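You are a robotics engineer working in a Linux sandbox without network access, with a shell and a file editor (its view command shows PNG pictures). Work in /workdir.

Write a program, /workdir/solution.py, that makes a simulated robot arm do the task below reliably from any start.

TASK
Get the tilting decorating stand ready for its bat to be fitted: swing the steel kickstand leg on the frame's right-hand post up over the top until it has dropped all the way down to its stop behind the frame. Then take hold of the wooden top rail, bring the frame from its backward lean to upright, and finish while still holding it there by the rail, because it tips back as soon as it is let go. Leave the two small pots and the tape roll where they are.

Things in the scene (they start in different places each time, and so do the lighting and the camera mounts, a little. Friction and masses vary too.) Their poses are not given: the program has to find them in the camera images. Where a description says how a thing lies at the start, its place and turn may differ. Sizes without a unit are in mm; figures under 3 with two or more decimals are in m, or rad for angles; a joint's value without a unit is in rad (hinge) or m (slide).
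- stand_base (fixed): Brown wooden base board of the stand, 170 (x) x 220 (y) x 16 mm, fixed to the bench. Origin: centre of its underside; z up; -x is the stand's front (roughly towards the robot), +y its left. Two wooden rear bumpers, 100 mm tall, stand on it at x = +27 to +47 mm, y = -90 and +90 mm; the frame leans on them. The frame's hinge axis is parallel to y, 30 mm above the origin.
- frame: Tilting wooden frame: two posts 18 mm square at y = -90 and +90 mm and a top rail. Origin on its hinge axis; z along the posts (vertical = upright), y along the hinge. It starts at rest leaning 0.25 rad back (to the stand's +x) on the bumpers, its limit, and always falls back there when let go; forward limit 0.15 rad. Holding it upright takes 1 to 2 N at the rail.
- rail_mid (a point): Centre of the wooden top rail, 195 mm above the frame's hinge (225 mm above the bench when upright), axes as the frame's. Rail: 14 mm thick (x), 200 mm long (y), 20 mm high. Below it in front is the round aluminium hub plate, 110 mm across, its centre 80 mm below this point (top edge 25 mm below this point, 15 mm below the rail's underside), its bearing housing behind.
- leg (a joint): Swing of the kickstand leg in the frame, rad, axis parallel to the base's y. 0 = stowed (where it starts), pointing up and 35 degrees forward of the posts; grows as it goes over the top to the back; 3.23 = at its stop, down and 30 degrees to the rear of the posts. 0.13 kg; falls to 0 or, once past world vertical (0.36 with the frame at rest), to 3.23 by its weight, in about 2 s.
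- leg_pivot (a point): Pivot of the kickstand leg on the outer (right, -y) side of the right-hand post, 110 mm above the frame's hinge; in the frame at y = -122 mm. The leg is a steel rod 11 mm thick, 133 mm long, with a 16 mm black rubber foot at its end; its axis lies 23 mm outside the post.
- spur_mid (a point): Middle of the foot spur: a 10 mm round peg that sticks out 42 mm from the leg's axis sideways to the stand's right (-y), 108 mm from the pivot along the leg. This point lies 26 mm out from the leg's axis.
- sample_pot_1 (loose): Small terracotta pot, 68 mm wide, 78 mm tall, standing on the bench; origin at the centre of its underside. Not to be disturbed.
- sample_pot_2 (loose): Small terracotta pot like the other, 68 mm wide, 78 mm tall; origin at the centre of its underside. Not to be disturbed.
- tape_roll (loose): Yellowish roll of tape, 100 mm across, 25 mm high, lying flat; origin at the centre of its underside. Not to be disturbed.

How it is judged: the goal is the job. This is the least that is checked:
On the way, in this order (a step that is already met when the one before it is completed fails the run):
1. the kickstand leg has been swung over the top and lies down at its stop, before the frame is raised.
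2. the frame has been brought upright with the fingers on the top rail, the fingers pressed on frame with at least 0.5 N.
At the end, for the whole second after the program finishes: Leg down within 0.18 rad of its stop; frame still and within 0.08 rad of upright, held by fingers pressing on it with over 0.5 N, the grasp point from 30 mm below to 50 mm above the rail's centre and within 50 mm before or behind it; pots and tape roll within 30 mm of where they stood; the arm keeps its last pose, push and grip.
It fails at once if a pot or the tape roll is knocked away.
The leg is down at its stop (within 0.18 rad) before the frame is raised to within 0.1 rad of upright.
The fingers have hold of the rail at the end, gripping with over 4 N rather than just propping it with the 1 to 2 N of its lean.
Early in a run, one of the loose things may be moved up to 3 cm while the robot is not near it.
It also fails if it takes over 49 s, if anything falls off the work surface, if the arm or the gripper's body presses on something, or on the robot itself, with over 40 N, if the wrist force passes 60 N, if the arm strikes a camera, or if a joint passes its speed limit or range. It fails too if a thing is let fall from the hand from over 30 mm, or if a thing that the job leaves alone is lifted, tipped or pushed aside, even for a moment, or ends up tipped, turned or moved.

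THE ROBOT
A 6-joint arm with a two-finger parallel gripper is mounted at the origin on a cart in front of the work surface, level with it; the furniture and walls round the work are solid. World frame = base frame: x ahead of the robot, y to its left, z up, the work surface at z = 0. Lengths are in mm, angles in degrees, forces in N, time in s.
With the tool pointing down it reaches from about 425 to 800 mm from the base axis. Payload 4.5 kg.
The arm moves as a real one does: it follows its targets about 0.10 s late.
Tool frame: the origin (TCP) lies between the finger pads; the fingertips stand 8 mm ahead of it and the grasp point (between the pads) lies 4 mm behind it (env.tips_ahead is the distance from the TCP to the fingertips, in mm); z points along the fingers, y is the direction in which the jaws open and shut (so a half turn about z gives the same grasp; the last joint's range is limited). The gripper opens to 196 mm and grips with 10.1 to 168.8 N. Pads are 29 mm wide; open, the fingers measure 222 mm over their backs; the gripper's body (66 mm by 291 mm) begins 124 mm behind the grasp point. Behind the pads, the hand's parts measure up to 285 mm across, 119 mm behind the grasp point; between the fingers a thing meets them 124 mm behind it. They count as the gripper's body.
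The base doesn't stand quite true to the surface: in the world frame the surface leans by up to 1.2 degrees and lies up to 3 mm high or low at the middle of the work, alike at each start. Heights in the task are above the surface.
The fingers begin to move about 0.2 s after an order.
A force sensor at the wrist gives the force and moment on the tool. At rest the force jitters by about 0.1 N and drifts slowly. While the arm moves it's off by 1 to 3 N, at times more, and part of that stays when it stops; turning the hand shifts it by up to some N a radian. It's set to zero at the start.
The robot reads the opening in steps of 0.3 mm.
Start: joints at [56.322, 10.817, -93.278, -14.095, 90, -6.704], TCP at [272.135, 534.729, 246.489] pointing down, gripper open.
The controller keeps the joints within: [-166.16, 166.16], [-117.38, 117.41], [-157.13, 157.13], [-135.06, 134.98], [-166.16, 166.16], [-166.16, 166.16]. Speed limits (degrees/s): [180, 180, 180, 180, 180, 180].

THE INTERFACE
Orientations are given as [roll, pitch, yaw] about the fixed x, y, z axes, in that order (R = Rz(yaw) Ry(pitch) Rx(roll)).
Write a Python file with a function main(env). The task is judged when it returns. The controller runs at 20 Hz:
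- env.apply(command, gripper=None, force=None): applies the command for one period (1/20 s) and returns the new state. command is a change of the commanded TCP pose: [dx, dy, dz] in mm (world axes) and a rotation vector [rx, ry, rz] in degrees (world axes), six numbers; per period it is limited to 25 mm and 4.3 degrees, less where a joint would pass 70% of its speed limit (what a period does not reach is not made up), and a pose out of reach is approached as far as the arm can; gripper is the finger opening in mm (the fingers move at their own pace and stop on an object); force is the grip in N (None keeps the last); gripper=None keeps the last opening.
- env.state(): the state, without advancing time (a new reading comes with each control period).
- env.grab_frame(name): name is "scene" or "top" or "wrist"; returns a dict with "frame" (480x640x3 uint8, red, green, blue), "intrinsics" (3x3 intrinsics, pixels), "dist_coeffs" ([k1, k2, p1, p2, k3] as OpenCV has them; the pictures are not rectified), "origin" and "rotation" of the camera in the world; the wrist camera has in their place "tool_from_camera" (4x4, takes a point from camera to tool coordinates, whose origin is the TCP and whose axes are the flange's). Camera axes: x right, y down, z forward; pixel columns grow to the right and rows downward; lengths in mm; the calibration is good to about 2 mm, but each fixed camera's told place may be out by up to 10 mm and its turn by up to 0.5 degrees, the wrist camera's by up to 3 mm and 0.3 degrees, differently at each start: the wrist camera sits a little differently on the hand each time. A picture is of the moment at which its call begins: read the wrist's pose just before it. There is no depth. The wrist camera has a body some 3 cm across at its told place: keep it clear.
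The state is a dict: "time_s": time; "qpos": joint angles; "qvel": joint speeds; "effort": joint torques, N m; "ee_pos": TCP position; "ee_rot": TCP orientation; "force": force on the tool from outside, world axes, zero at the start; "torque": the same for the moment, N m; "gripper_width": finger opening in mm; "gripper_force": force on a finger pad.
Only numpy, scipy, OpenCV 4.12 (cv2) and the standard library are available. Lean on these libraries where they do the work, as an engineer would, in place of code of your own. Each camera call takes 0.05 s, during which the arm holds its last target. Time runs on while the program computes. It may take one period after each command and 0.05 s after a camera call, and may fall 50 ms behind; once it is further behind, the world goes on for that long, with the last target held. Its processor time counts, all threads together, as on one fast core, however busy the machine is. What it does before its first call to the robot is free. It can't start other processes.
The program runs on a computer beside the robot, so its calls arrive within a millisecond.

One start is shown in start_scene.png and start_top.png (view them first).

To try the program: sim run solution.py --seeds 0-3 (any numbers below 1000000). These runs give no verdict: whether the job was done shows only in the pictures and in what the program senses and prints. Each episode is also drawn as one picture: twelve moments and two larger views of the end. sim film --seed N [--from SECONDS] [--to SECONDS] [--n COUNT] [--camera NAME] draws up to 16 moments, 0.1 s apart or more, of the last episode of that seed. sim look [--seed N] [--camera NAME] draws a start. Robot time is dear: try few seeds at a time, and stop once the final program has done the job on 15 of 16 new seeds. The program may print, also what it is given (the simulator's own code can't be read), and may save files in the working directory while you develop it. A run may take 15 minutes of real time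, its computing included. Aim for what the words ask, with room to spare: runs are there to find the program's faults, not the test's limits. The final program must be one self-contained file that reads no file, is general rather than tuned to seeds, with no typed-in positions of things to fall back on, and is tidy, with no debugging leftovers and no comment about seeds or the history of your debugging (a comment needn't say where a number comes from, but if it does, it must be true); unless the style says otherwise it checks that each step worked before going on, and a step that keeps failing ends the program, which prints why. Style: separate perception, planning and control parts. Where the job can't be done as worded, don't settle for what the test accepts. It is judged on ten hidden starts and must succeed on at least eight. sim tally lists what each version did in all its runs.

View /workdir/start_scene.png

View /workdir/start_top.png

```bash
cd /workdir; ls -la; sim --help; sim run --help; sim look --help; sim film --help; nproc
```

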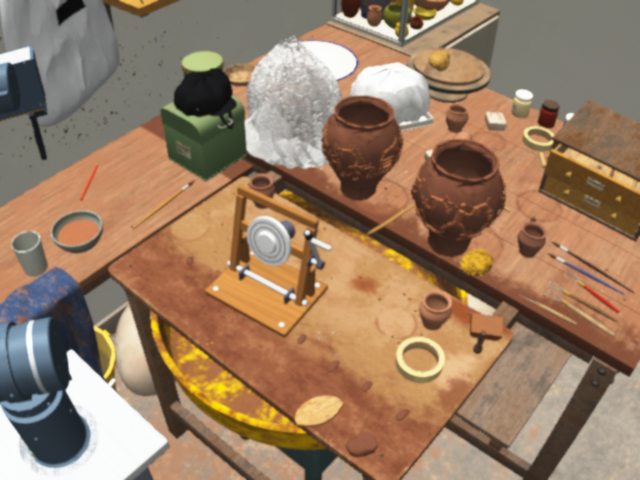

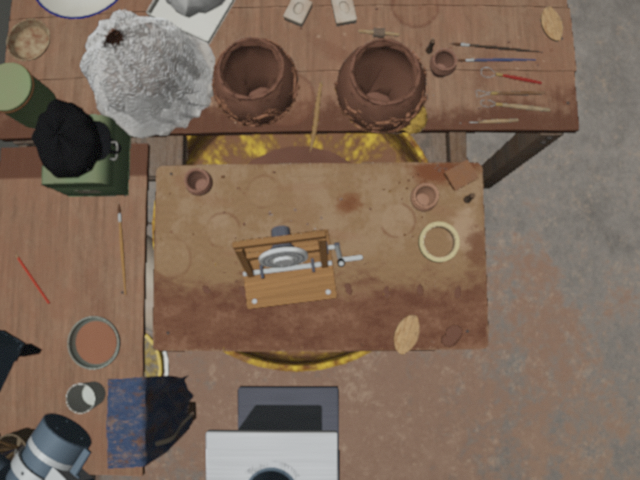

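```text
total 832
drwxr-xr-x  3 agent agent   4096 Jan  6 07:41 .
drwxr-xr-x 23 root  root    4096 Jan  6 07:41 ..
drwxr-xr-x  2 agent agent   4096 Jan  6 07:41 pics
-rw-r--r--  1 agent agent 421438 Jan  1  1970 start_scene.png
-rw-r--r--  1 agent agent 415869 Jan  1  1970 start_top.png
usage: sim [-h] {run,look,film,tally} ...

positional arguments:
  {run,look,film,tally}

options:
  -h, --help            show this help message and exit
usage: sim run [-h] [--seeds SEEDS] [--film] program

positional arguments:
  program

options:
  -h, --help     show this help message and exit
  --seeds SEEDS
  --film
usage: sim look [-h] [--seed SEED] [--camera CAMERA]

options:
  -h, --help       show this help message and exit
  --seed SEED
  --camera CAMERA
usage: sim film [-h] [--seed SEED] [--from START] [--to STOP] [--n N]
                [--camera CAMERA]

options:
  -h, --help       show this help message and exit
  --seed SEED
  --from START
  --to STOP
  --n N
  --camera CAMERA
4
```

```bash
cd /workdir; mkdir -p data; cat > cap.py <<'E'
import numpy as np, cv2, pickle, os, glob
def main(env):
    s=env.state(); print(s, env.tips_ahead, [a for a in dir(env) if not a.startswith('_')])
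    d={n:env.grab_frame(n) for n in ('scene','top','wrist')}
    d['state']=s
    for n in ('scene','top','wrist'): print(n,{k:v for k,v in d[n].items() if k!='frame'})
    k=len(glob.glob('/workdir/data/s*.pkl'))
    pickle.dump(d,open('/workdir/data/s%d_%d.pkl'%(k,int(d['top']['frame'].sum())%10000),'wb'))
E
time sim run cap.py --seeds 0-5; ls data pics
```

```text
seed 0: ran (1.45 s)
  peaks (forces smoothed over 0.04 s; joint_speed as a share of its limit): {'wrist_N': 0.06, 'joint_speed': 0.0}
  printed:
    {'time_s': 0.0, 'qpos': array([ 56.32199432,  10.82208337, -93.32150346, -14.07301047,
            90.00057064,  -6.70396967]), 'qvel': array([ 0.08047536, -0.08020005, -0.186495  , -0.10856237, -0.13561344,
            0.00354044]), 'effort': array([-5.75881362e-01, -4.29147244e+01,  2.92175472e+01, -8.22056708e+00,
           -5.11827231e-02,  1.02734111e-02]), 'ee_pos': array([271.90139512, 534.3861032 , 245.95210456]), 'ee_rot': array([-1.79991194e+02,  7.00271783e-02,  6.30259690e+01]), 'force': array([0., 0., 0.]), 'torque': array([-8.42957531e-05, -1.18606818e-03,  7.17464974e-04]), 'gripper_force': 0.0, 'gripper_width': 196.47} 8.0 ['Unreachable', 'apply', 'grab_frame', 'state', 'tips_ahead']
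    scene {'intrinsics': array([[646.07888455,   0.        , 313.91922101],
           [  0.        , 646.07888455, 246.05444928],
           [  0.        ,   0.        ,   1.        ]]), 'dist_coeffs': array([-0.23128561,  0.        ,  0.        ,  0.        ,  0.        ]), 'origin': array([-120.0895586 , -771.59907587, 1068.882959  ]), 'rotation': array([-133.81644611,    2.5278116 ,  -50.00156973])}
    top {'intrinsics': array([[606.93088705,   0.        , 308.07921387],
           [  0.        , 606.93088705, 231.70346133],
           [  0.        ,   0.        ,   1.        ]]), 'dist_coeffs': array([-0.13675316,  0.        ,  0.        ,  0.        ,  0.        ]), 'origin': array([ 483.70927749, -111.32465143, 1467.41327415]), 'rotation': array([-174.41461115,    0.52759508,  -90.01328541])}
    wrist {'intrinsics': array([[416.94179494,   0.        , 316.20895226],
           [  0.        , 416.94179494, 238.77293775],
           [  0.        ,   0.        ,   1.        ]]), 'dist_coeffs': array([-0.07041256,  0.        ,  0.        ,  0.        ,  0.        ]), 'tool_from_camera': array([[-1.52399418e-03, -9.74315883e-01, -2.25180456e-01,
             8.13345826e+01],
           [ 9.99998836e-01, -1.46769209e-03, -4.17428280e-04,
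            -2.44534055e+01],
           [ 7.62114283e-05, -2.25180830e-01,  9.74316985e-01,
            -2.38095724e+02],
           [ 0.00000000e+00,  0.00000000e+00,  0.00000000e+00,
             1.00000000e+00]])}
seed 1: ran (1.45 s)
  peaks (forces smoothed over 0.04 s; joint_speed as a share of its limit): {'wrist_N': 0.06, 'joint_speed': 0.0}
  printed:
    {'time_s': 0.0, 'qpos': array([ 56.32216074,  10.82223587, -93.32173554, -14.07317612,
            90.00061765,  -6.70352951]), 'qvel': array([-0.02323396, -0.00709221, -0.16437559, -0.05238698,  0.15297724,
            0.13439779]), 'effort': array([-5.70292187e-01, -4.29485221e+01,  2.92303036e+01, -8.21673945e+00,
           -2.27015328e-02,  2.39653605e-02]), 'ee_pos': array([271.89923474, 534.3864381 , 245.94903985]), 'ee_rot': array([-1.79991122e+02,  7.02392009e-02,  6.30256953e+01]), 'force': array([0., 0., 0.]), 'torque': array([0.0137472 , 0.00916427, 0.0051801 ]), 'gripper_force': 0.0, 'gripper_width': 196.47} 8.0 ['Unreachable', 'apply', 'grab_frame', 'state', 'tips_ahead']
    scene {'intrinsics': array([[646.07888455,   0.        , 313.91922101],
           [  0.        , 646.07888455, 246.05444928],
           [  0.        ,   0.        ,   1.        ]]), 'dist_coeffs': array([-0.23128561,  0.        ,  0.        ,  0.        ,  0.        ]), 'origin': array([-102.20235064, -752.0333317 , 1067.71093035]), 'rotation': array([-133.24276156,    1.16148366,  -49.15816226])}
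    top {'intrinsics': array([[606.93088705,   0.        , 308.07921387],
           [  0.        , 606.93088705, 231.70346133],
           [  0.        ,   0.        ,   1.        ]]), 'dist_coeffs': array([-0.13675316,  0.        ,  0.        ,  0.        ,  0.        ]), 'origin': array([ 478.44395704, -120.42295755, 1459.71969697]), 'rotation': array([-175.81266992,    0.46884774,  -91.09685318])}
    wrist {'intrinsics': array([[416.94179494,   0.        , 316.20895226],
           [  0.        , 416.94179494, 238.77293775],
           [  0.        ,   0.        ,   1.        ]]), 'dist_coeffs': array([-0.07041256,  0.        ,  0.        ,  0.        ,  0.        ]), 'tool_from_camera': array([[-1.52399418e-03, -9.74315883e-01, -2.25180456e-01,
             8.13343346e+01],
           [ 9.99998836e-01, -1.46769209e-03, -4.17428280e-04,
            -2.44510437e+01],
           [ 7.62114283e-05, -2.25180830e-01,  9.74316985e-01,
            -2.38096000e+02],
           [ 0.00000000e+00,  0.00000000e+00,  0.00000000e+00,
             1.00000000e+00]])}
seed 2: ran (1.45 s)
  peaks (forces smoothed over 0.04 s; joint_speed as a share of its limit): {'wrist_N': 0.06, 'joint_speed': 0.0}
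  printed:
    {'time_s': 0.0, 'qpos': array([ 56.32238473,  10.82224157, -93.32162851, -14.07302599,
            90.0004366 ,  -6.703396  ]), 'qvel': array([-0.04193603, -0.1007273 ,  0.05906072,  0.00796504,  0.08030881,
           -0.10673489]), 'effort': array([-5.75788771e-01, -4.29712413e+01,  2.92165399e+01, -8.22108090e+00,
           -4.88440353e-02, -1.86020393e-02]), 'ee_pos': array([271.89790806, 534.38688108, 245.94937466]), 'ee_rot': array([-1.79991297e+02,  7.03088152e-02,  6.30257858e+01]), 'force': array([0., 0., 0.]), 'torque': array([-0.00021104,  0.00199717,  0.00150605]), 'gripper_force': 0.0, 'gripper_width': 196.47} 8.0 ['Unreachable', 'apply', 'grab_frame', 'state', 'tips_ahead']
    scene {'intrinsics': array([[646.07888455,   0.        , 313.91922101],
           [  0.        , 646.07888455, 246.05444928],
           [  0.        ,   0.        ,   1.        ]]), 'dist_coeffs': array([-0.23128561,  0.        ,  0.        ,  0.        ,  0.        ]), 'origin': array([-125.97874684, -768.72631438, 1073.61314847]), 'rotation': array([-133.71678067,    0.95423301,  -48.89383937])}
    top {'intrinsics': array([[606.93088705,   0.        , 308.07921387],
           [  0.        , 606.93088705, 231.70346133],
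           [  0.        ,   0.        ,   1.        ]]), 'dist_coeffs': array([-0.13675316,  0.        ,  0.        ,  0.        ,  0.        ]), 'origin': array([ 468.63272544, -130.21818603, 1493.07773785]), 'rotation': array([-174.5187754 ,    0.99890479,  -91.72409619])}
    wrist {'intrinsics': array([[416.94179494,   0.        , 316.20895226],
           [  0.        , 416.94179494, 238.77293775],
           [  0.        ,   0.        ,   1.        ]]), 'dist_coeffs': array([-0.07041256,  0.        ,  0.        ,  0.        ,  0.        ]), 'tool_from_camera': array([[-1.52399418e-03, -9.74315883e-01, -2.25180456e-01,
             8.13349437e+01],
           [ 9.99998836e-01, -1.46769209e-03, -4.17428280e-04,
            -2.44469942e+01],
           [ 7.62114283e-05, -2.25180830e-01,  9.74316985e-01,
            -2.38096965e+02],
           [ 0.00000000e+00,  0.00000000e+00,  0.00000000e+00,
             1.00000000e+00]])}
seed 3: ran (1.45 s)
  peaks (forces smoothed over 0.04 s; joint_speed as a share of its limit): {'wrist_N': 0.06, 'joint_speed': 0.0}
  printed:
    {'time_s': 0.0, 'qpos': array([ 56.32222333,  10.82221163, -93.32179472, -14.0730449 ,
            90.00084162,  -6.70361719]), 'qvel': array([-0.06663417,  0.04140292, -0.01989637,  0.03781856, -0.04019097,
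           -0.07151615]), 'effort': array([-5.97360711e-01, -4.30094118e+01,  2.92107334e+01, -8.19216506e+00,
           -3.66815836e-02, -3.73232061e-03]), 'ee_pos': array([271.8970338, 534.3864906, 245.9482361]), 'ee_rot': array([-1.79990881e+02,  7.03780561e-02,  6.30258456e+01]), 'force': array([0., 0., 0.]), 'torque': array([-0.01082241,  0.00169509,  0.0082502 ]), 'gripper_force': 0.0, 'gripper_width': 196.47} 8.0 ['Unreachable', 'apply', 'grab_frame', 'state', 'tips_ahead']
    scene {'intrinsics': array([[646.07888455,   0.        , 313.91922101],
           [  0.        , 646.07888455, 246.05444928],
           [  0.        ,   0.        ,   1.        ]]), 'dist_coeffs': array([-0.23128561,  0.        ,  0.        ,  0.        ,  0.        ]), 'origin': array([-115.06820298, -756.19566301, 1078.16751362]), 'rotation': array([-133.50700434,   -0.3174865 ,  -46.92458305])}
    top {'intrinsics': array([[606.93088705,   0.        , 308.07921387],
           [  0.        , 606.93088705, 231.70346133],
           [  0.        ,   0.        ,   1.        ]]), 'dist_coeffs': array([-0.13675316,  0.        ,  0.        ,  0.        ,  0.        ]), 'origin': array([ 483.34355272, -130.33072681, 1486.9678127 ]), 'rotation': array([-175.38449527,    0.69365749,  -90.71051183])}
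    wrist {'intrinsics': array([[416.94179494,   0.        , 316.20895226],
           [  0.        , 416.94179494, 238.77293775],
           [  0.        ,   0.        ,   1.        ]]), 'dist_coeffs': array([-0.07041256,  0.        ,  0.        ,  0.        ,  0.        ]), 'tool_from_camera': array([[-1.52399418e-03, -9.74315883e-01, -2.25180456e-01,
             8.13340820e+01],
           [ 9.99998836e-01, -1.46769209e-03, -4.17428280e-04,
            -2.44514851e+01],
           [ 7.62114283e-05, -2.25180830e-01,  9.74316985e-01,
            -2.38095801e+02],
           [ 0.00000000e+00,  0.00000000e+00,  0.00000000e+00,
             1.00000000e+00]])}
seed 4: ran (1.45 s)
  peaks (forces smoothed over 0.04 s; joint_speed as a share of its limit): {'wrist_N': 0.06, 'joint_speed': 0.0}
  printed:
    {'time_s': 0.0, 'qpos': array([ 56.32219995,  10.82224288, -93.3216755 , -14.07291147,
            90.00065237,  -6.70362854]), 'qvel': array([-0.0109104 ,  0.00198401, -0.07896649, -0.11308811, -0.07978352,
            0.03921471]), 'effort': array([-5.80283654e-01, -4.29912391e+01,  2.92106180e+01, -8.21085992e+00,
           -7.18940040e-02, -1.41402740e-02]), 'ee_pos': array([271.89814212, 534.38587168, 245.94848233]), 'ee_rot': array([-1.79991063e+02,  7.04453050e-02,  6.30258336e+01]), 'force': array([0., 0., 0.]), 'torque': array([ 0.00191981, -0.00359069,  0.01680265]), 'gripper_force': 0.0, 'gripper_width': 196.47} 8.0 ['Unreachable', 'apply', 'grab_frame', 'state', 'tips_ahead']
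    scene {'intrinsics': array([[646.07888455,   0.        , 313.91922101],
           [  0.        , 646.07888455, 246.05444928],
           [  0.        ,   0.        ,   1.        ]]), 'dist_coeffs': array([-0.23128561,  0.        ,  0.        ,  0.        ,  0.        ]), 'origin': array([-109.35147343, -746.10304865, 1092.84732556]), 'rotation': array([-134.97783763,    0.77914492,  -49.3180801 ])}
    top {'intrinsics': array([[606.93088705,   0.        , 308.07921387],
           [  0.        , 606.93088705, 231.70346133],
           [  0.        ,   0.        ,   1.        ]]), 'dist_coeffs': array([-0.13675316,  0.        ,  0.        ,  0.        ,  0.        ]), 'origin': array([ 481.08404713, -121.7495482 , 1454.45054256]), 'rotation': array([-174.23800908,    0.39318164,  -92.00212167])}
    wrist {'intrinsics': array([[416.94179494,   0.        , 316.20895226],
           [  0.        , 416.94179494, 238.77293775],
           [  0.        ,   0.        ,   1.        ]]), 'dist_coeffs': array([-0.07041256,  0.        ,  0.        ,  0.        ,  0.        ]), 'tool_from_camera': array([[-1.52399418e-03, -9.74315883e-01, -2.25180456e-01,
             8.13343445e+01],
           [ 9.99998836e-01, -1.46769209e-03, -4.17428280e-04,
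            -2.44513973e+01],
           [ 7.62114283e-05, -2.25180830e-01,  9.74316985e-01,
            -2.38095946e+02],
           [ 0.00000000e+00,  0.00000000e+00,  0.00000000e+00,
             1.00000000e+00]])}
seed 5: ran (1.45 s)
  peaks (forces smoothed over 0.04 s; joint_speed as a share of its limit): {'wrist_N': 0.06, 'joint_speed': 0.0}
  printed:
    {'time_s': 0.0, 'qpos': array([ 56.32223586,  10.82206643, -93.32171877, -14.07329868,
            90.00068398,  -6.70383763]), 'qvel': array([ 0.04623236,  0.12474798, -0.10942445, -0.18000065,  0.03565757,
            0.00118243]), 'effort': array([-5.77734239e-01, -4.30384774e+01,  2.91848024e+01, -8.19898049e+00,
           -7.88116005e-02,  1.19631935e-02]), 'ee_pos': array([271.89869623, 534.38768428, 245.95143399]), 'ee_rot': array([-1.79991092e+02,  6.99247475e-02,  6.30260785e+01]), 'force': array([0., 0., 0.]), 'torque': array([-0.01617072, -0.00568742, -0.00137959]), 'gripper_force': 0.0, 'gripper_width': 196.47} 8.0 ['Unreachable', 'apply', 'grab_frame', 'state', 'tips_ahead']
    scene {'intrinsics': array([[646.07888455,   0.        , 313.91922101],
           [  0.        , 646.07888455, 246.05444928],
           [  0.        ,   0.        ,   1.        ]]), 'dist_coeffs': array([-0.23128561,  0.        ,  0.        ,  0.        ,  0.        ]), 'origin': array([-113.15823   , -741.0486852 , 1069.94809292]), 'rotation': array([-132.80673522,    1.47225807,  -50.15057174])}
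    top {'intrinsics': array([[606.93088705,   0.        , 308.07921387],
           [  0.        , 606.93088705, 231.70346133],
           [  0.        ,   0.        ,   1.        ]]), 'dist_coeffs': array([-0.13675316,  0.        ,  0.        ,  0.        ,  0.        ]), 'origin': array([ 456.13148931, -123.25967561, 1487.32025807]), 'rotation': array([-173.83245424,    0.50323156,  -91.31564202])}
    wrist {'intrinsics': array([[416.94179494,   0.        , 316.20895226],
           [  0.        , 416.94179494, 238.77293775],
           [  0.        ,   0.        ,   1.        ]]), 'dist_coeffs': array([-0.07041256,  0.        ,  0.        ,  0.        ,  0.        ]), 'tool_from_camera': array([[-1.52399418e-03, -9.74315883e-01, -2.25180456e-01,
             8.13349725e+01],
           [ 9.99998836e-01, -1.46769209e-03, -4.17428280e-04,
            -2.44484680e+01],
           [ 7.62114283e-05, -2.25180830e-01,  9.74316985e-01,
            -2.38096740e+02],
           [ 0.00000000e+00,  0.00000000e+00,  0.00000000e+00,
             1.00000000e+00]])}
6 run
data:
s0_6575.pkl
s1_7515.pkl
s2_4562.pkl
s3_3951.pkl
s4_8395.pkl
s5_7902.pkl

pics:

real	0m9.433s
user	0m0.020s
sys	0m0.012s
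```

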